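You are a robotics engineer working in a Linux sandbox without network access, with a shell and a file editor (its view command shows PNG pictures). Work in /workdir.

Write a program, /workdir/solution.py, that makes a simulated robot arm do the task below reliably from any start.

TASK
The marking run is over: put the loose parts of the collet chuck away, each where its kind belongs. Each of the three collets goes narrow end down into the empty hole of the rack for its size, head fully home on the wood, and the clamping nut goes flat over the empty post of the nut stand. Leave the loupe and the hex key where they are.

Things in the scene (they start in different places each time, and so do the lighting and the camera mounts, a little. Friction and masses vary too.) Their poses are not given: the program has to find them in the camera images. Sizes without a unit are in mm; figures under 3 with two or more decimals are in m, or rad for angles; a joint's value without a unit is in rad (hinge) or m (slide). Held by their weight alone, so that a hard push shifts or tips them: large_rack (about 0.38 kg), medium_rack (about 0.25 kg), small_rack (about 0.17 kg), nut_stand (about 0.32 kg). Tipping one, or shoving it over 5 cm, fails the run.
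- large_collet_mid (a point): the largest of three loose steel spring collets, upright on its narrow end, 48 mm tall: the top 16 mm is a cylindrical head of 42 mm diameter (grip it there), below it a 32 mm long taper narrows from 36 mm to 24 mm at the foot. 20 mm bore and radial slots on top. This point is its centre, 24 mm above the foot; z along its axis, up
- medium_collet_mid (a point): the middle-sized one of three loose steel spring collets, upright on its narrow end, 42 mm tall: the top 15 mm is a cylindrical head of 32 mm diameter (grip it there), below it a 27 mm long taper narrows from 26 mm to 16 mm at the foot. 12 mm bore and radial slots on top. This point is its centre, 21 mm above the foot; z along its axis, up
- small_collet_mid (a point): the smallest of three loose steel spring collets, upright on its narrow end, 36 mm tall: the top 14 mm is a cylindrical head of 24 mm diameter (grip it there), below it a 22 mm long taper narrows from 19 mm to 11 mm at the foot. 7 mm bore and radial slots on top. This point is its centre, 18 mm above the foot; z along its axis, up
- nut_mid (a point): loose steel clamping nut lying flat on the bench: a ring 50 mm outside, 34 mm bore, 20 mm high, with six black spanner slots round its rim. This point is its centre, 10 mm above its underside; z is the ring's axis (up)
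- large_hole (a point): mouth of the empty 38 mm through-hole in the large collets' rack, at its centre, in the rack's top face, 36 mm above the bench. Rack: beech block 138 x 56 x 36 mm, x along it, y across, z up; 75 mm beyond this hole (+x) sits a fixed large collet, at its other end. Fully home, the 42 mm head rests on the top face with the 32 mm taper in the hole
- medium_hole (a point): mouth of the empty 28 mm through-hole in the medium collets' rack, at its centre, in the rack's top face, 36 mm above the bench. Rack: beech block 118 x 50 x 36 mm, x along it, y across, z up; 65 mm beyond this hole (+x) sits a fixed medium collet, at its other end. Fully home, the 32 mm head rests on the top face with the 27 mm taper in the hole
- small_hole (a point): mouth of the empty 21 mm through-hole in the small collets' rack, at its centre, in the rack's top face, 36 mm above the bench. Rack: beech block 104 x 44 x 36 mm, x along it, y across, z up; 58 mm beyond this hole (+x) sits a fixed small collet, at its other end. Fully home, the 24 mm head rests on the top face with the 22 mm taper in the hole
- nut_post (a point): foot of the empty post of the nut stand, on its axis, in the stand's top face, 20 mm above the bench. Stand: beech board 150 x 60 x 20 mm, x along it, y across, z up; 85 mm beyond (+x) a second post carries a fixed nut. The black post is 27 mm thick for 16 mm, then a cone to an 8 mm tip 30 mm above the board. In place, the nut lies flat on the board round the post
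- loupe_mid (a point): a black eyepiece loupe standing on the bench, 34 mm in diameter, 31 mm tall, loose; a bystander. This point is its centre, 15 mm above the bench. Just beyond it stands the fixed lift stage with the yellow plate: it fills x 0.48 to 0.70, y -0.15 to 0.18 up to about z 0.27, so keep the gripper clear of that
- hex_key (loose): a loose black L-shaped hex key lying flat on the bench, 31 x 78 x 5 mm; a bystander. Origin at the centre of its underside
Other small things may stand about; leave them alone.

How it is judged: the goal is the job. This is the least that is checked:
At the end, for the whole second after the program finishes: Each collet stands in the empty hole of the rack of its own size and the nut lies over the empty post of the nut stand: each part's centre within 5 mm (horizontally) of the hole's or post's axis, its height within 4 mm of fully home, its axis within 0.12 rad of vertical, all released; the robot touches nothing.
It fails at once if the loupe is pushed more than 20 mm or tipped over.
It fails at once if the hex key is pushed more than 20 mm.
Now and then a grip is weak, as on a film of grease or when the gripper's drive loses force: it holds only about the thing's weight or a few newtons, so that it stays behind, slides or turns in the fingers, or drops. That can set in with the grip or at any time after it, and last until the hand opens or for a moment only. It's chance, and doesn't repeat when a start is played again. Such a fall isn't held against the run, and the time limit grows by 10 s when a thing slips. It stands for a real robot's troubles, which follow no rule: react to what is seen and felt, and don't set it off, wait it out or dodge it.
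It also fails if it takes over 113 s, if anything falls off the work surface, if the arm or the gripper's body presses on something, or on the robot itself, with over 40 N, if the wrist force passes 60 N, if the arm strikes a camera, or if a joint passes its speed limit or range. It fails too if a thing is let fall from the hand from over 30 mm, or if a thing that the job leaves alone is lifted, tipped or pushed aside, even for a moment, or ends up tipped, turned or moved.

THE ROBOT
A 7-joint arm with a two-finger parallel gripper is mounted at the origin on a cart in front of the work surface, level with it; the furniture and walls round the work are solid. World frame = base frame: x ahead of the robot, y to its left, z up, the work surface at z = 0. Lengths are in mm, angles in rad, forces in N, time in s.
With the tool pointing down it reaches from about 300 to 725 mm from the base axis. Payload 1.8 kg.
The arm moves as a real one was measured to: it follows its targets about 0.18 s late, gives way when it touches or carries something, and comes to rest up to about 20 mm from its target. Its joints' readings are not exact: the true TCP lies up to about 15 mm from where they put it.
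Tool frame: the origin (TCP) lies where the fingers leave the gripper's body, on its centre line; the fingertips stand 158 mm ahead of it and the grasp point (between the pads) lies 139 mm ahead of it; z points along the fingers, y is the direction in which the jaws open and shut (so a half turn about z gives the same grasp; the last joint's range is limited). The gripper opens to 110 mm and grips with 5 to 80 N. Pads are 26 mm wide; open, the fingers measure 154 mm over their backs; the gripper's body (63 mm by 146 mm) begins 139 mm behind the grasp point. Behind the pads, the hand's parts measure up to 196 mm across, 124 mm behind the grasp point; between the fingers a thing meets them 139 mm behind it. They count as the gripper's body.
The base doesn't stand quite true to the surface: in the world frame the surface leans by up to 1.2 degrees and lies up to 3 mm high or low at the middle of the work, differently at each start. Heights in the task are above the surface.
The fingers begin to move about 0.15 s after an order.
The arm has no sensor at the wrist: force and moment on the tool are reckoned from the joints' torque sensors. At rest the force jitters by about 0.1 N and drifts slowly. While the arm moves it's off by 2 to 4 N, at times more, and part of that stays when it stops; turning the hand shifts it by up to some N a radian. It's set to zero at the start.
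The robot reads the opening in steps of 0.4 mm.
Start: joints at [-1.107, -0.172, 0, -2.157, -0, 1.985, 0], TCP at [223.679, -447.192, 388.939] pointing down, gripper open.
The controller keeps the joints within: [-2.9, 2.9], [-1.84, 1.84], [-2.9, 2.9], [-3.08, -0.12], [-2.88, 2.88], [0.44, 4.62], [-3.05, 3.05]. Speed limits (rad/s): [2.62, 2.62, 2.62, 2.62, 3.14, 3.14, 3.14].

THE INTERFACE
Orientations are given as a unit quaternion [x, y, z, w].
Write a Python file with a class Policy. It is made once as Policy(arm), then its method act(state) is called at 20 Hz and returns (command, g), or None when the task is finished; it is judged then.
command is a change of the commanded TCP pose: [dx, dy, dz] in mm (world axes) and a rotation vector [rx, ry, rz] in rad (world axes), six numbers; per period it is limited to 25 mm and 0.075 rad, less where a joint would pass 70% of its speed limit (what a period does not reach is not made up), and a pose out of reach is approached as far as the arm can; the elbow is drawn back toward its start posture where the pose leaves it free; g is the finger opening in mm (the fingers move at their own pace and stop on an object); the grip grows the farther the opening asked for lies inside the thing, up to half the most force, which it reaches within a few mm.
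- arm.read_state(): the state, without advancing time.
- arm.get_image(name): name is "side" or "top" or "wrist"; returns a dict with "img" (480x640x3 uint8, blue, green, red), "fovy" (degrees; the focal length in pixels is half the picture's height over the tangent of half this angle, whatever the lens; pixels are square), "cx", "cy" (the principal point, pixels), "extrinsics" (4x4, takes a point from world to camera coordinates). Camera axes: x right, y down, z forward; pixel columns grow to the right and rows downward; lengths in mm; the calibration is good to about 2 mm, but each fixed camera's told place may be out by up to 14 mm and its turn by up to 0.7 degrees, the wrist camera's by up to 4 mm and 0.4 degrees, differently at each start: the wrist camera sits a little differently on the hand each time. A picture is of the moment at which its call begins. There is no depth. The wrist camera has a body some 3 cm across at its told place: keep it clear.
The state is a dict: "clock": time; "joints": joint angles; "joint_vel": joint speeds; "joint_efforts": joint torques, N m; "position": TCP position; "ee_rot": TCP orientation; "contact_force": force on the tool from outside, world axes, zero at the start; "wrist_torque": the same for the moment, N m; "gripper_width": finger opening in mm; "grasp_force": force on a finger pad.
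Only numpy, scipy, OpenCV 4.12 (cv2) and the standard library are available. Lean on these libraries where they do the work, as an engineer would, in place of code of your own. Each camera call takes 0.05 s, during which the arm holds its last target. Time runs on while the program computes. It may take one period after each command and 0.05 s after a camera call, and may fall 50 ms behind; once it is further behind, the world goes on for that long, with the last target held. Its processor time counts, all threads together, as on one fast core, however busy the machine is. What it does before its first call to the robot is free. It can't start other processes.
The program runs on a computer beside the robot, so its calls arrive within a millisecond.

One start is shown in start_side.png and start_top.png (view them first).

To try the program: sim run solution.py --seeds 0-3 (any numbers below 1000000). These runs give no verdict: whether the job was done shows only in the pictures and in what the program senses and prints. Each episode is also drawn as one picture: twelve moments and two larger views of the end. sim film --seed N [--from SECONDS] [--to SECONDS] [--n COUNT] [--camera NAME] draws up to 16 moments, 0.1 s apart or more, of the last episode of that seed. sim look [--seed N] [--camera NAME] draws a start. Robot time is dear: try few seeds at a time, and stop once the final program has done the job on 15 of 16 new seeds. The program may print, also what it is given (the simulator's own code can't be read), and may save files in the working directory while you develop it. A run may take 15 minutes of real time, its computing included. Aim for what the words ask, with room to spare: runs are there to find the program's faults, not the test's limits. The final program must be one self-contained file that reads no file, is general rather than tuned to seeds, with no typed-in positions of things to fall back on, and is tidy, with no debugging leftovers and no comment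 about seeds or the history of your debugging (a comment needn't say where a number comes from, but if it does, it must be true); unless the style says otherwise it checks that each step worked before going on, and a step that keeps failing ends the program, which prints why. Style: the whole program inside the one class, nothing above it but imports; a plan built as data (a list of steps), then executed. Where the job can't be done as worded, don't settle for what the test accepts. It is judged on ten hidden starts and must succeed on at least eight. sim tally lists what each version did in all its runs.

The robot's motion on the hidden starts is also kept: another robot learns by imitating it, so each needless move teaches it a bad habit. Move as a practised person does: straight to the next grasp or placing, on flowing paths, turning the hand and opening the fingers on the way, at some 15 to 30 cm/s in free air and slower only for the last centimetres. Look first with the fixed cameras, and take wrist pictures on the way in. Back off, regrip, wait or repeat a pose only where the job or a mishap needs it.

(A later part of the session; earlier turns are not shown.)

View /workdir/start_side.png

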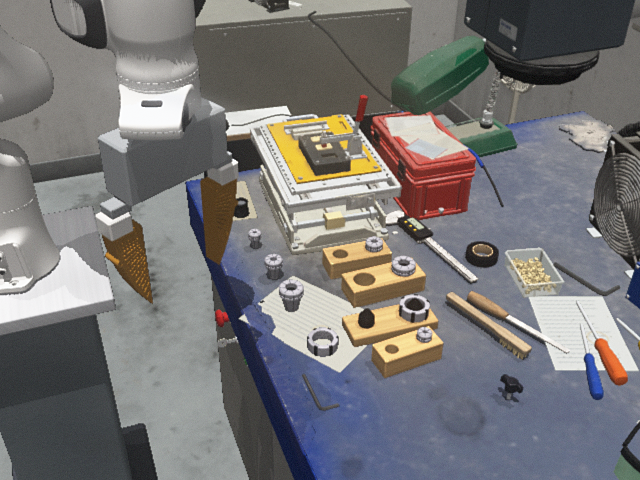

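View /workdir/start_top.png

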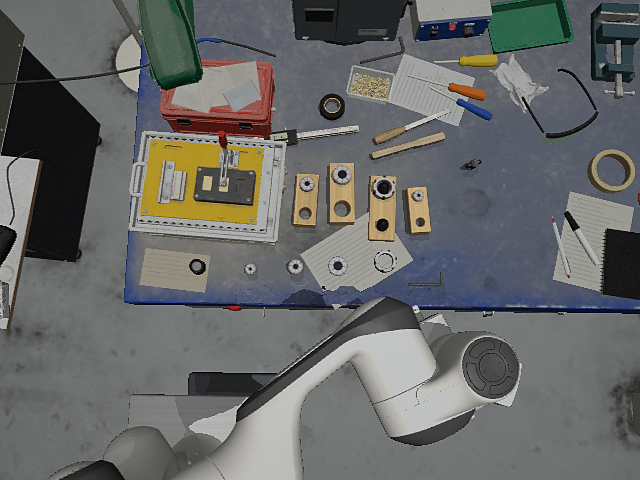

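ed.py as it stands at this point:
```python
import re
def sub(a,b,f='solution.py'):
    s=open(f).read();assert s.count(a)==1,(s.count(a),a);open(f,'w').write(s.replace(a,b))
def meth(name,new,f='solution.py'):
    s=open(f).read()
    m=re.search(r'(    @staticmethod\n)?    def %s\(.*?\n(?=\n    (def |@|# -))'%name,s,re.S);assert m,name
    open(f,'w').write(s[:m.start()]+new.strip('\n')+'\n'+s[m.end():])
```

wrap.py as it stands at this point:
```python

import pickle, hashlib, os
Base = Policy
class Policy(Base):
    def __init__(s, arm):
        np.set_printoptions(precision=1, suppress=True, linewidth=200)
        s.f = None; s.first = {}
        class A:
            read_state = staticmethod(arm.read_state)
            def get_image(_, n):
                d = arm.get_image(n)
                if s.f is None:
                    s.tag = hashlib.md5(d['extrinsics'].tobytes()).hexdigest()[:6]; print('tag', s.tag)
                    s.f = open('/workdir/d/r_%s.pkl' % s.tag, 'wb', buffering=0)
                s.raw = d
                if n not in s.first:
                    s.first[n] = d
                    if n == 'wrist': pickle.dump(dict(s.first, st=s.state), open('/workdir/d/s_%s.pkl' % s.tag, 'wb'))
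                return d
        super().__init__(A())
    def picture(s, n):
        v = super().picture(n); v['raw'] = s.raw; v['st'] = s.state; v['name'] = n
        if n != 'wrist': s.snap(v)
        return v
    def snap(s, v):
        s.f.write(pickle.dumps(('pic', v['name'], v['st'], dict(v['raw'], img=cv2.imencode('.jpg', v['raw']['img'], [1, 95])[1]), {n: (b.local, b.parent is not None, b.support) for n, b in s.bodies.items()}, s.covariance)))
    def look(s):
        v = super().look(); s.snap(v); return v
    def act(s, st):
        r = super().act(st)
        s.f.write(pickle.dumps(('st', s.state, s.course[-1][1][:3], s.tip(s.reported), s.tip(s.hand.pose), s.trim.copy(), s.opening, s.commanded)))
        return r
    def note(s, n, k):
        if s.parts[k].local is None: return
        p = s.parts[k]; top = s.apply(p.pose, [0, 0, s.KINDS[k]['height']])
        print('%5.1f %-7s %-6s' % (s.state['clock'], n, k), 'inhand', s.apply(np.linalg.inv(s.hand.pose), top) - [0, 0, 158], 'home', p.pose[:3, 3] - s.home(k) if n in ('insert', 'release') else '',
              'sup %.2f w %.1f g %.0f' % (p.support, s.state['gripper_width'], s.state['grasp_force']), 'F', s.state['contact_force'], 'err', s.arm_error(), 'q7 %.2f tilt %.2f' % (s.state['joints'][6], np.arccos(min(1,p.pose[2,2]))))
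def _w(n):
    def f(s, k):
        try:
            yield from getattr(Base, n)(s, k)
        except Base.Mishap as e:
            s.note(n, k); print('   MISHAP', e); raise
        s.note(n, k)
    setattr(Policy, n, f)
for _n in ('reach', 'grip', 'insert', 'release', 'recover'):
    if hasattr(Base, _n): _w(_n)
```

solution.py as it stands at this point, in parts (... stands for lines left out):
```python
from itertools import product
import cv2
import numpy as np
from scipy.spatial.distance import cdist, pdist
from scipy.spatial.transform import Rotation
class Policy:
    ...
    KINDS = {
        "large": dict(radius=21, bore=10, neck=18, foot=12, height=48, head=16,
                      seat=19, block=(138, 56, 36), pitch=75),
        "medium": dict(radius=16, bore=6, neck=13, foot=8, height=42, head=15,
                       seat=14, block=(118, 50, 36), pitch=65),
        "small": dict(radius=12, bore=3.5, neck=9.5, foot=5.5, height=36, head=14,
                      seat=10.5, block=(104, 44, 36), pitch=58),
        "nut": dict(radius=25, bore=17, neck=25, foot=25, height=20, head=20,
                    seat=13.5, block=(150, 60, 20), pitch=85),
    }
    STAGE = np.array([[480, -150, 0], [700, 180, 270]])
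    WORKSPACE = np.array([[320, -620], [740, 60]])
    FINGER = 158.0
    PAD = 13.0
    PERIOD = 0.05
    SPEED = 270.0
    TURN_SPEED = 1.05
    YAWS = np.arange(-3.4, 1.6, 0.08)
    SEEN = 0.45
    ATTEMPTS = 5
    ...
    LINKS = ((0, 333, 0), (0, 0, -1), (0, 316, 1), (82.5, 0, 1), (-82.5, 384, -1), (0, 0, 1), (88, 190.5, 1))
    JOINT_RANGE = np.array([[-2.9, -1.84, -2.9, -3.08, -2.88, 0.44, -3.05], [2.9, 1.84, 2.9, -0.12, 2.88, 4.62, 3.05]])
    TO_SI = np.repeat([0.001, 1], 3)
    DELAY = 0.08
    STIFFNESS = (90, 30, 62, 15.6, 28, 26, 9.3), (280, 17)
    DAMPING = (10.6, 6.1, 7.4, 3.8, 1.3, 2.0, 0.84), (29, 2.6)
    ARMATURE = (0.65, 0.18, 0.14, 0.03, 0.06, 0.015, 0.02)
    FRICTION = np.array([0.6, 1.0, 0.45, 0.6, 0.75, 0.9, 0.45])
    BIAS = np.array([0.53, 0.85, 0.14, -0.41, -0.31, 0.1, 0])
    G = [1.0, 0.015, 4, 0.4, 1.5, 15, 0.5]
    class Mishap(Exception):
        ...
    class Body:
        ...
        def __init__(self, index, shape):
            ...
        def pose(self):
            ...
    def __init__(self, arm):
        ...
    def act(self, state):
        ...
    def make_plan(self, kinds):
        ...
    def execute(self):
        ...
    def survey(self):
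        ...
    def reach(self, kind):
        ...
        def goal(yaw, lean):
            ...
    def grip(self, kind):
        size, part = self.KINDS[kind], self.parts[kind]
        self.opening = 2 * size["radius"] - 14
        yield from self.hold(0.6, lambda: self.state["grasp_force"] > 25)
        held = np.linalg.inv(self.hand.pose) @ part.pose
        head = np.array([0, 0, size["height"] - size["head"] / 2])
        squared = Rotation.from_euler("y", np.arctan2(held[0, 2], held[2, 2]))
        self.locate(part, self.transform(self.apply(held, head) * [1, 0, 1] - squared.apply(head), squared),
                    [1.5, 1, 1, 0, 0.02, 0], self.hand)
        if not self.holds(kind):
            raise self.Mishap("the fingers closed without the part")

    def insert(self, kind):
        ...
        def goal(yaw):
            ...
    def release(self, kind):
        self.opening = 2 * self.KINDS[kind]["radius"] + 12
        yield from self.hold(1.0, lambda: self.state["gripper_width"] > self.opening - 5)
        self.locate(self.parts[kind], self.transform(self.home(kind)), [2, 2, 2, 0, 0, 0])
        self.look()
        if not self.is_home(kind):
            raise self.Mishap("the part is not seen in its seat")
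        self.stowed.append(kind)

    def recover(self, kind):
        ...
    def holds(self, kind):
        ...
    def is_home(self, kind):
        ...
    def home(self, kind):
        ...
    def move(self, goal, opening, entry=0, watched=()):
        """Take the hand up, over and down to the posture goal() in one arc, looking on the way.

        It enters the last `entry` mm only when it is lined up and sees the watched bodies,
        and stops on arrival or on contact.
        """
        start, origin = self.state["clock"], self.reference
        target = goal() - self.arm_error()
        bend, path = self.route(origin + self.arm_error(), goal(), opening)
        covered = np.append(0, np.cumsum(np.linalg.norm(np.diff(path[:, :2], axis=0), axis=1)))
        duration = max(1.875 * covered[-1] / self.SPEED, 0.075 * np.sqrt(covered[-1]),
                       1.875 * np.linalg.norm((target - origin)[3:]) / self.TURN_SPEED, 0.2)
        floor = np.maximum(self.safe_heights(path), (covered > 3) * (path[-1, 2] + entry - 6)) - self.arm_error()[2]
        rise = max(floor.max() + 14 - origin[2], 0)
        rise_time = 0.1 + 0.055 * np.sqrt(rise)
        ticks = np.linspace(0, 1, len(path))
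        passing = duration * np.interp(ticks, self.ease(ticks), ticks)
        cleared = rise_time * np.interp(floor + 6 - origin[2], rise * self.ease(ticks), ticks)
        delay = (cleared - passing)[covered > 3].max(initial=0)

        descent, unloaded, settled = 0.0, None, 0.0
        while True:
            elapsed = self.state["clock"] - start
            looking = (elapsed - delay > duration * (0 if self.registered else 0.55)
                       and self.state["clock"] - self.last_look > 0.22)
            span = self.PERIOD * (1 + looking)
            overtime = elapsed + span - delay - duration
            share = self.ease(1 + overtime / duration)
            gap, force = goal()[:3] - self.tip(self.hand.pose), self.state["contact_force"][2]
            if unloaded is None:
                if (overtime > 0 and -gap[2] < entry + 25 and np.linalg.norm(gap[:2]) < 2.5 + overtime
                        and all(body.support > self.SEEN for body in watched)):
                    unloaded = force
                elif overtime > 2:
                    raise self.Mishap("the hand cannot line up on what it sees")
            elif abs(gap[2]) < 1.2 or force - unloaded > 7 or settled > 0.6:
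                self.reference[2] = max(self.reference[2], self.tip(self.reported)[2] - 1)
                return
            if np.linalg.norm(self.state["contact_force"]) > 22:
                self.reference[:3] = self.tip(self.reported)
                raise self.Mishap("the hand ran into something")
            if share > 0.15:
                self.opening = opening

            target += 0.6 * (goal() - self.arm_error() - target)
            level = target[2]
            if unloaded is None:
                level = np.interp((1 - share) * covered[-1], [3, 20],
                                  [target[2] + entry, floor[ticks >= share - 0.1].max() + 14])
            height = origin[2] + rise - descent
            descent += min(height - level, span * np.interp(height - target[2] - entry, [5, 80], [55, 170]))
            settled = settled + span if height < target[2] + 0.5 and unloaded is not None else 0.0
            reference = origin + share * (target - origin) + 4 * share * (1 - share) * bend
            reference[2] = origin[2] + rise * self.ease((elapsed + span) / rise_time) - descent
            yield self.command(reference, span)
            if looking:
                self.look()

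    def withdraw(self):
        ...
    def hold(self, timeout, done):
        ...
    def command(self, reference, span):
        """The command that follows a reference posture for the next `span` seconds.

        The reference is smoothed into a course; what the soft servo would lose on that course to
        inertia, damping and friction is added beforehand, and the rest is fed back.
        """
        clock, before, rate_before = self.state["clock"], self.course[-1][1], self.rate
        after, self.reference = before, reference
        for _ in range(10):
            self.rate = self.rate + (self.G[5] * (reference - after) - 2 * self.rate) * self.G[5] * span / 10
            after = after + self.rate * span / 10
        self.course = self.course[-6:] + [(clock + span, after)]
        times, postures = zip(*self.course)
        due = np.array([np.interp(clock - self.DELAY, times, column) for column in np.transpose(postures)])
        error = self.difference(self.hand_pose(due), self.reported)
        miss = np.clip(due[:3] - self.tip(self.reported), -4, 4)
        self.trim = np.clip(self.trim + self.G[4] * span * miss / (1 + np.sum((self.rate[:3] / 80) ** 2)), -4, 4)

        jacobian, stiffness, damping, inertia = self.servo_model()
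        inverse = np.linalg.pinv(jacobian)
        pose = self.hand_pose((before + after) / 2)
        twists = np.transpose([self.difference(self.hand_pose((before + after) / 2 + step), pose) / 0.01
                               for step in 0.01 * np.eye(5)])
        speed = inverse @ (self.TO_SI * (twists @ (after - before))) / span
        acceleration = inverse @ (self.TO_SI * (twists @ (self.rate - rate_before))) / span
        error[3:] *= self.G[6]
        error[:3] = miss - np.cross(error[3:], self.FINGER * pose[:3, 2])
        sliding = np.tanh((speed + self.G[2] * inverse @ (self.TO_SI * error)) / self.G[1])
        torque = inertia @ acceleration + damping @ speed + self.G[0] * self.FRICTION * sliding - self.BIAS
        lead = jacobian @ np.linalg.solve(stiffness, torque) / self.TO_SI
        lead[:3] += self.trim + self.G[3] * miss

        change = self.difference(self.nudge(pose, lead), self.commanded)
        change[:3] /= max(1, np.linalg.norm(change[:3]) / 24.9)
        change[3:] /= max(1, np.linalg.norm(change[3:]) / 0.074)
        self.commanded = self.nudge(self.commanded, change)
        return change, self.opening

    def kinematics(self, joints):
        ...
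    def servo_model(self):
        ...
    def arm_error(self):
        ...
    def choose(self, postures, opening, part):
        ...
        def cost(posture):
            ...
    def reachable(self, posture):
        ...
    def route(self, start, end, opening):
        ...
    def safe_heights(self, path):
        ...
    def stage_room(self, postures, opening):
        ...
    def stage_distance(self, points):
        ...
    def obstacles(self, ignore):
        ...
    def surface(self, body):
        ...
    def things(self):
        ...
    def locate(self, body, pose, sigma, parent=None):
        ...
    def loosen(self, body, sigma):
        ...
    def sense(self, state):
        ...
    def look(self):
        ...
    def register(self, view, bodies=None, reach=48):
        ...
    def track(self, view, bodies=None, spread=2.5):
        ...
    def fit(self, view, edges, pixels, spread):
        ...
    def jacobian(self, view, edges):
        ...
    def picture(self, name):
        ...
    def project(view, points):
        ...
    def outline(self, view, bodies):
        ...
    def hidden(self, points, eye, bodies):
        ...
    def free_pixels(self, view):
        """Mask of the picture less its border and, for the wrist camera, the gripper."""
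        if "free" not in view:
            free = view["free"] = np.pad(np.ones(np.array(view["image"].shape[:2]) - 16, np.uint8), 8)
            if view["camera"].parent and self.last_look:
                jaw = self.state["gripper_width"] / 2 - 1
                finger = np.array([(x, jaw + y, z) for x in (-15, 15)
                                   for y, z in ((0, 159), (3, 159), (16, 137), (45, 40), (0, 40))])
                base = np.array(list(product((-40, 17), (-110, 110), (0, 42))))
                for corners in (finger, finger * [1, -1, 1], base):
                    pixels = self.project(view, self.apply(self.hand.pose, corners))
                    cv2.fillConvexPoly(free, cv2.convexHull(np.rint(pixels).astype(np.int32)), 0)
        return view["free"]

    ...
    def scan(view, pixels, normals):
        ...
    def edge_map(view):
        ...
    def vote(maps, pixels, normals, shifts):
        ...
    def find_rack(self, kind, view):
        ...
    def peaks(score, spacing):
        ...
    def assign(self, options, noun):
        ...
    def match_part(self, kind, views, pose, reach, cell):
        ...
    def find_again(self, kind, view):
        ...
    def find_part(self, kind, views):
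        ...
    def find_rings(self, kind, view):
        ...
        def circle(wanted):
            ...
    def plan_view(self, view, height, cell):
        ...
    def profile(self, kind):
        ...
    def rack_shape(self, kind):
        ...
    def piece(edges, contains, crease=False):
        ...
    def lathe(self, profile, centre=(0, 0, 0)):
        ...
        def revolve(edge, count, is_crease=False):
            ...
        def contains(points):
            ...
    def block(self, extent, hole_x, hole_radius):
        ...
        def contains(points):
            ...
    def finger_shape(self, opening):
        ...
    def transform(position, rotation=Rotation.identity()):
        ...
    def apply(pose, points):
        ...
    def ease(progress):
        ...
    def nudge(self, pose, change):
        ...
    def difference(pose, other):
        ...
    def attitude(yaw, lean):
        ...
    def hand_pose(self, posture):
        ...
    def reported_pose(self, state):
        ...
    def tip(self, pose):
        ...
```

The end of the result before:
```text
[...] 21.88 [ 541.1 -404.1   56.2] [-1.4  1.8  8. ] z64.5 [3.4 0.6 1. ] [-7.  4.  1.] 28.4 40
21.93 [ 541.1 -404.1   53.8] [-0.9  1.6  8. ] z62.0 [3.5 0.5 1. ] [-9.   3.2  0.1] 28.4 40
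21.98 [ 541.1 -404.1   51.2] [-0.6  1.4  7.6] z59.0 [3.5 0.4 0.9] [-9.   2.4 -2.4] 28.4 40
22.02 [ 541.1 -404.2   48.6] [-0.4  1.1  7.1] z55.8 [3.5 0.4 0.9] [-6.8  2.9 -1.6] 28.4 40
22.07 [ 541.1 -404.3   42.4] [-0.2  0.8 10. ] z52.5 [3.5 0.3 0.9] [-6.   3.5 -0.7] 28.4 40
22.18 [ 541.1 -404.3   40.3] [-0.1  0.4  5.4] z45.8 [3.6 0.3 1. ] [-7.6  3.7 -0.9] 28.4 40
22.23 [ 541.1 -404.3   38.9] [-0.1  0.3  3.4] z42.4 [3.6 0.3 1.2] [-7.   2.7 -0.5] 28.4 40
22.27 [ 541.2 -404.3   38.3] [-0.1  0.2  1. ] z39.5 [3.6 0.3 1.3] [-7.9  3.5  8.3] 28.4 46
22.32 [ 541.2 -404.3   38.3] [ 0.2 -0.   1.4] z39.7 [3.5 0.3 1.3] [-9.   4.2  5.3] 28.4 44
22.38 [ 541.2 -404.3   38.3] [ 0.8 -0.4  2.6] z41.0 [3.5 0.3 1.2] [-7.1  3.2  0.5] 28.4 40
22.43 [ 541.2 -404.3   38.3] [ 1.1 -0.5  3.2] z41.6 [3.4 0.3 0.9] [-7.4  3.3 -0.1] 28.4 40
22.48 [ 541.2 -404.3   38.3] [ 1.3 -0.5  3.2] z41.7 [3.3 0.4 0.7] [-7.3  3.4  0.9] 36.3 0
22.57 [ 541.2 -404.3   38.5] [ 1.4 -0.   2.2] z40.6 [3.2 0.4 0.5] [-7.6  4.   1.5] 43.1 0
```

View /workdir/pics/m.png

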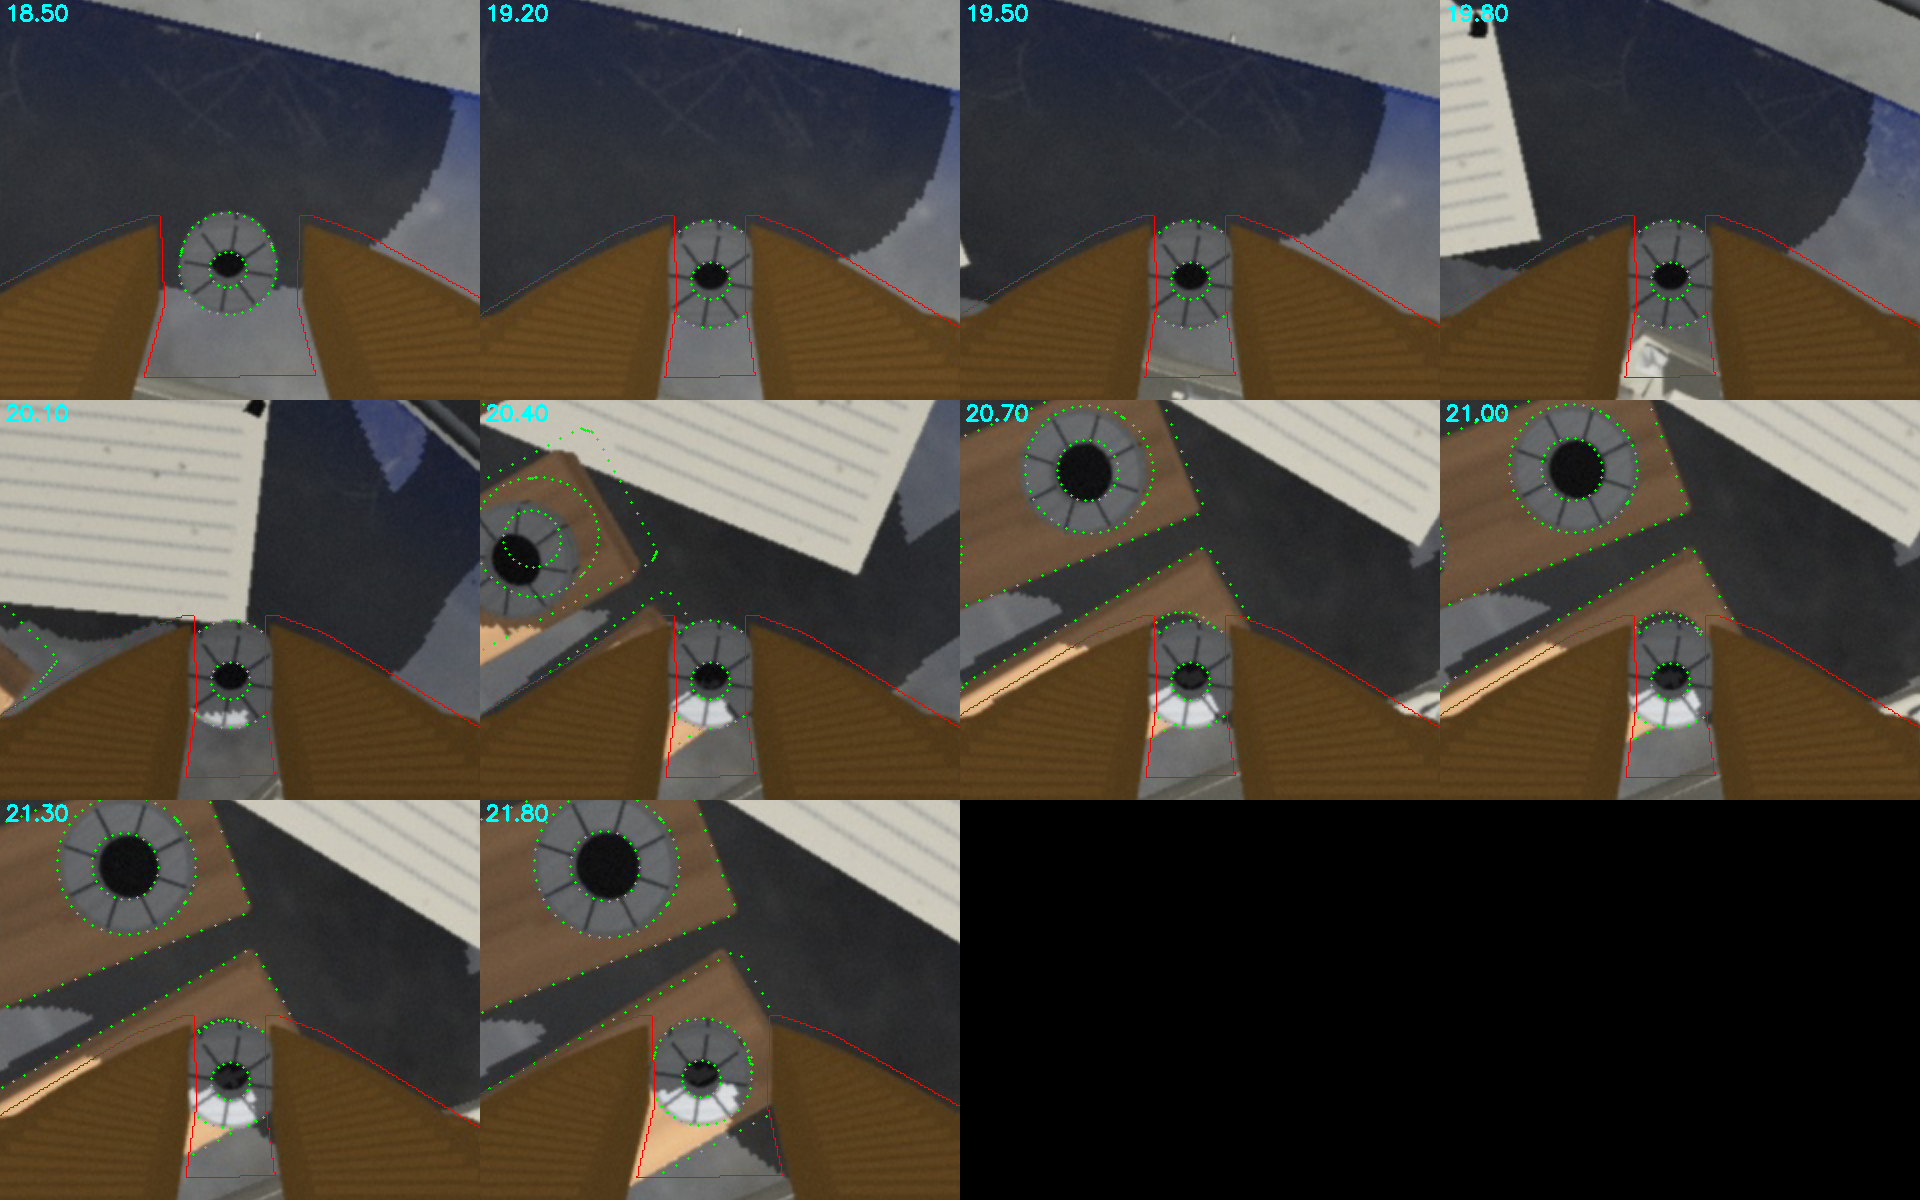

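```bash
cd /workdir; export OPENBLAS_NUM_THREADS=1; cat > e5.py <<'E'
from ed import *
meth('hold','''
    def set_fingers(self, opening, done):
        """Keep the hand still and move the fingers smoothly, so that they do not flick the part."""
        end = self.state["clock"] + 0.8
        while (self.opening != opening or not done()) and self.state["clock"] < end:
            self.opening += np.clip(opening - self.opening, -6, 6)
            yield self.command(self.reference, self.PERIOD)
''')
sub('''        self.opening = 2 * size["radius"] - 14
        yield from self.hold(0.6, lambda''','''        yield from self.set_fingers(2 * size["radius"] - 12, lambda''')
sub('''        self.opening = 2 * self.KINDS[kind]["radius"] + 12
        yield from self.hold(1.0, lambda: self.state["gripper_width"] > self.opening - 5)''','''        opening = 2 * self.KINDS[kind]["radius"] + 12
        yield from self.set_fingers(opening, lambda: self.state["gripper_width"] > opening - 6)''')
sub('self.state["grasp_force"] > 25','self.state["grasp_force"] > 20')
sub('["contact_force"]) > 22','["contact_force"]) > 28')
sub("** 2)), -4, 4)","** 2)), [-7, -7, -4], [7, 7, 5])")
sub('jaw = self.state["gripper_width"] / 2 - 1','jaw = self.state["gripper_width"] / 2 - 1 + self.state["grasp_force"] / 20')
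sub("""        v = super().look(); s.snap(v); return v
""","""        v = super().look(); h = s.hand.local; s.hand.local = h @ np.linalg.inv(s.reported) @ s.reported_pose(v['st']); s.snap(v); s.hand.local = h; return v
""",'wrap.py')
sub("""        s.note(n, k)
    setattr""","""        if n == 'recover' or s.verbose: s.note(n, k)
        if n == 'insert': s.pre = (s.parts[k].pose[:3, 3] - s.home(k), s.state['gripper_width'], s.state['grasp_force'])
        if n == 'release': print('%5.1f %-6s' % (s.state['clock'], k), s.pre[0], 'w%.1f g%.0f ->' % s.pre[1:], s.parts[k].pose[:3, 3] - s.home(k), 'sup %.2f %.2f' % (s.parts[k].support, s.racks[k].support))
    setattr""",'wrap.py')
sub("s.note(n, k); print('   MISHAP', e); raise","s.note(n, k); s.verbose = True; raise",'wrap.py')
sub("s.f = None;","s.f = None; s.verbose = False;",'wrap.py')
sub(" 'err', s.arm_error(),","",'wrap.py')
E
python3 e5.py; cat solution.py wrap.py > dev.py; time sim run dev.py --seeds 3-10 | grep -v -E "printed:|drawn" | sed 's/(forces smoothed.*limit)//'
```

```text
seed 3: ran (26.26 s, 0.41 s of it while the program computed)
  peaks : {'wrist_N': 6.39, 'joint_speed': 0.47}
    tag a7ffdc
      5.6 small  [-1.2 -0.6  0.3] w20.0 g40 -> [-0.7 -1.   0.2] sup 0.86 0.88
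     10.8 nut    [-1.2  0.9  1.2] w46.9 g40 -> [-0.3 -0.3 -0.2] sup 0.77 0.79
     16.8 medium [-2.5  1.6  0.1] w28.4 g42 -> [ 0.3 -0.6  0.3] sup 0.83 0.87
     24.3 large  [-2.6  0.7  2.2] w38.6 g41 -> [-0.5 -0.3  1.5] sup 0.90 0.97
    Put away: small, nut, medium, large.
seed 4: ran (25.52 s, 0.57 s of it while the program computed)
  peaks : {'wrist_N': 8.36, 'joint_speed': 0.44}
    tag 2fdd98
      5.6 medium [-1.2  0.8  1.1] w28.4 g45 -> [-0.6 -1.3  0.8] sup 0.92 0.87
     10.5 small  [0.2 2.  1.2] w20.0 g40 -> [ 0.5 -0.1  0.8] sup 0.98 0.90
     16.4 large  [-0.6  1.7  2. ] w38.6 g41 -> [ 0.5 -0.6  1.3] sup 0.92 0.89
     23.5 nut    [0.5 0.6 2.4] w46.5 g40 -> [ 1.5 -0.5  1.5] sup 0.88 0.85
    Put away: medium, small, large, nut.
seed 5: ran (25.4 s, 0.35 s of it while the program computed)
  peaks : {'wrist_N': 6.81, 'joint_speed': 0.47}
    tag 3538ac
      5.8 medium [-1.   0.6  1.2] w28.4 g40 -> [-0.2 -1.3  1.3] sup 0.92 0.97
     10.8 large  [-0.4  0.6  1.2] w38.6 g40 -> [-0.2 -0.8  1.1] sup 0.96 0.94
     16.4 nut    [-1.2  0.8  0.9] w46.5 g40 -> [-0.9 -0.1 -0.7] sup 0.84 0.79
     23.4 small  [1.  2.1 1.9] w20.0 g44 -> [ 0.7 -0.7  1.2] sup 0.88 0.94
    Put away: medium, large, nut, small.
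seed 6: ran (27.6 s, 0.3 s of it while the program computed)
  peaks : {'wrist_N': 4.89, 'joint_speed': 0.46}
    tag 84a2f0
      5.8 medium [-0.8  1.6  0.1] w28.4 g40 -> [-0.3 -1.2  1. ] sup 0.97 0.97
     11.2 small  [ 0.9 -0.1  2.3] w20.0 g41 -> [ 0.5 -0.7  0.8] sup 0.92 0.96
     17.4 large  [-2.1  2.4  3.8] w38.6 g45 -> [-1.   0.5  1.2] sup 0.91 0.95
     25.6 nut    [1.4 0.6 0.7] w46.5 g40 -> [ 1.1 -0.3  0.7] sup 0.84 0.89
    Put away: medium, small, large, nut.
seed 7: ran (25.41 s, 0.36 s of it while the program computed)
  peaks : {'wrist_N': 6.03, 'joint_speed': 0.48}
    tag 9f5544
      5.7 nut    [-0.8  0.5  0.5] w46.5 g40 -> [-1.3 -0.7 -0.4] sup 0.87 0.79
     10.8 medium [-1.2  0.7  0.5] w28.4 g40 -> [ 0.1 -0.1  0.5] sup 0.90 0.93
     16.0 large  [-1.3 -0.2  1.1] w38.6 g40 -> [-0.4 -1.   0.8] sup 0.90 0.94
     23.4 small  [-0.   0.3  0.9] w20.0 g45 -> [ 3.4 -1.1 -0.9] sup 0.73 0.54
    Put away: nut, medium, large, small.
seed 8: ran (26.53 s, 0.68 s of it while the program computed)
  peaks : {'wrist_N': 7.6, 'joint_speed': 0.5}
    tag 46d753
      6.4 nut    [-0.5 -0.7 -0.1] w46.9 g40 -> [ 0.2 -1.1  0.2] sup 0.90 0.78
     11.2 small  [-0.5  1.6  0.5] w20.0 g40 -> [ 0.3 -0.4  0.1] sup 0.92 0.94
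     17.0 large  [0.  0.9 1.5] w38.6 g43 -> [ 0.6 -0.8  0.9] sup 0.92 0.95
     24.5 medium [0.7 0.7 2.7] w28.4 g42 -> [ 0.9 -3.   0.1] sup 0.85 0.27
    Put away: nut, small, large, medium.
seed 9: ran (27.21 s, 0.41 s of it while the program computed)
  peaks : {'wrist_N': 4.73, 'joint_speed': 0.5}
    tag 752991
      6.7 large  [0.3 1.3 2.2] w38.6 g40 -> [ 0.4 -1.2  1.9] sup 0.87 0.94
     11.7 small  [-0.1  1.   1.1] w20.0 g41 -> [ 0.1 -0.2  0.5] sup 0.88 0.87
     17.1 medium [-0.   2.   1.1] w25.7 g40 -> [-0.2 -0.9  0.9] sup 0.93 0.83
     25.2 nut    [ 2.9 -0.2  2.8] w44.6 g40 -> [ 1.8 -0.5  1.6] sup 0.82 0.89
    Put away: large, small, medium, nut.
seed 10: ran (27.97 s, 0.68 s of it while the program computed)
  peaks : {'wrist_N': 5.65, 'joint_speed': 0.41}
    tag be4cfc
      5.6 medium [-0.3  1.4  1.6] w28.4 g46 -> [-1.  -1.3  0.6] sup 0.92 0.93
     10.6 nut    [-0.1  1.2  0.5] w46.5 g40 -> [ 0.1  0.3 -0.3] sup 0.93 0.77
     13.7 insert  small  inhand [ -1.2   0.  -10.7] home [-156.7   27.8  -14. ] sup 0.86 w 20.0 g 40 F [-1.1 -0.5 -0.2] q7 0.41 tilt 0.00
    Trying again (small): there is no way round the stage.
     14.4 recover small  inhand [ -1.1  -0.  -10.5] home  sup 0.00 w 20.0 g 40 F [-2.5  0.7 -1.3] q7 0.41 tilt 0.04
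     14.4 insert  small  inhand [ -1.1  -0.  -10.5] home [-157.1   31.    37.8] sup 0.00 w 20.0 g 40 F [-2.5  0.7 -1.3] q7 0.41 tilt 0.04
    Trying again (small): there is no way round the stage.
     15.2 recover small  inhand [ -1.   -0.  -10.8] home  sup 0.00 w 20.0 g 40 F [ 0.6 -0.5 -1.4] q7 0.40 tilt 0.05
     15.2 insert  small  inhand [ -1.   -0.  -10.8] home [-157.4   32.7   87.3] sup 0.00 w 20.0 g 40 F [ 0.6 -0.5 -1.4] q7 0.40 tilt 0.05
    Trying again (small): there is no way round the stage.
     15.9 recover small  inhand [ -0.8  -0.  -11.2] home  sup 0.00 w 20.0 g 40 F [-0.8 -2.4 -1.7] q7 0.40 tilt 0.05
     17.9 insert  small  inhand [ -0.6   0.  -11.5] home [0.4 1.8 0.3] sup 0.79 w 20.0 g 40 F [-1.1 -0.8 -0.9] q7 1.01 tilt 0.01
     18.3 release small  inhand [ -0.   -0.3 -11.2] home [-0.  -0.9 -0. ] sup 0.88 w 34.8 g 0 F [-1.1 -0.1  0.4] q7 1.01 tilt 0.00
     18.3 small  [0.4 1.8 0.3] w20.0 g40 -> [-0.  -0.9 -0. ] sup 0.88 0.88
     21.8 reach   large  inhand [ -0.6   0.1 -13.4] home  sup 0.86 w 57.8 g 0 F [ 2.3  0.4 -0.9] q7 2.75 tilt 0.00
     22.2 grip    large  inhand [  0.2   0.  -12. ] home  sup 0.86 w 38.6 g 40 F [ 2.4 -0.3 -1.2] q7 2.75 tilt 0.02
     25.6 insert  large  inhand [  0.8  -0.  -13.8] home [1.5 1.5 2. ] sup 0.84 w 38.6 g 41 F [ 2.1  1.5 -0.4] q7 2.47 tilt 0.04
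     26.0 release large  inhand [  1.9  -0.9 -12.7] home [0.5 0.4 1.7] sup 0.92 w 52.9 g 0 F [ 2.3  2.1 -0.4] q7 2.47 tilt 0.00
     26.0 large  [1.5 1.5 2. ] w38.6 g41 -> [0.5 0.4 1.7] sup 0.92 0.82
    Put away: medium, nut, small, large.
8 run

real	6m20.419s
user	0m0.033s
sys	0m0.026s
```

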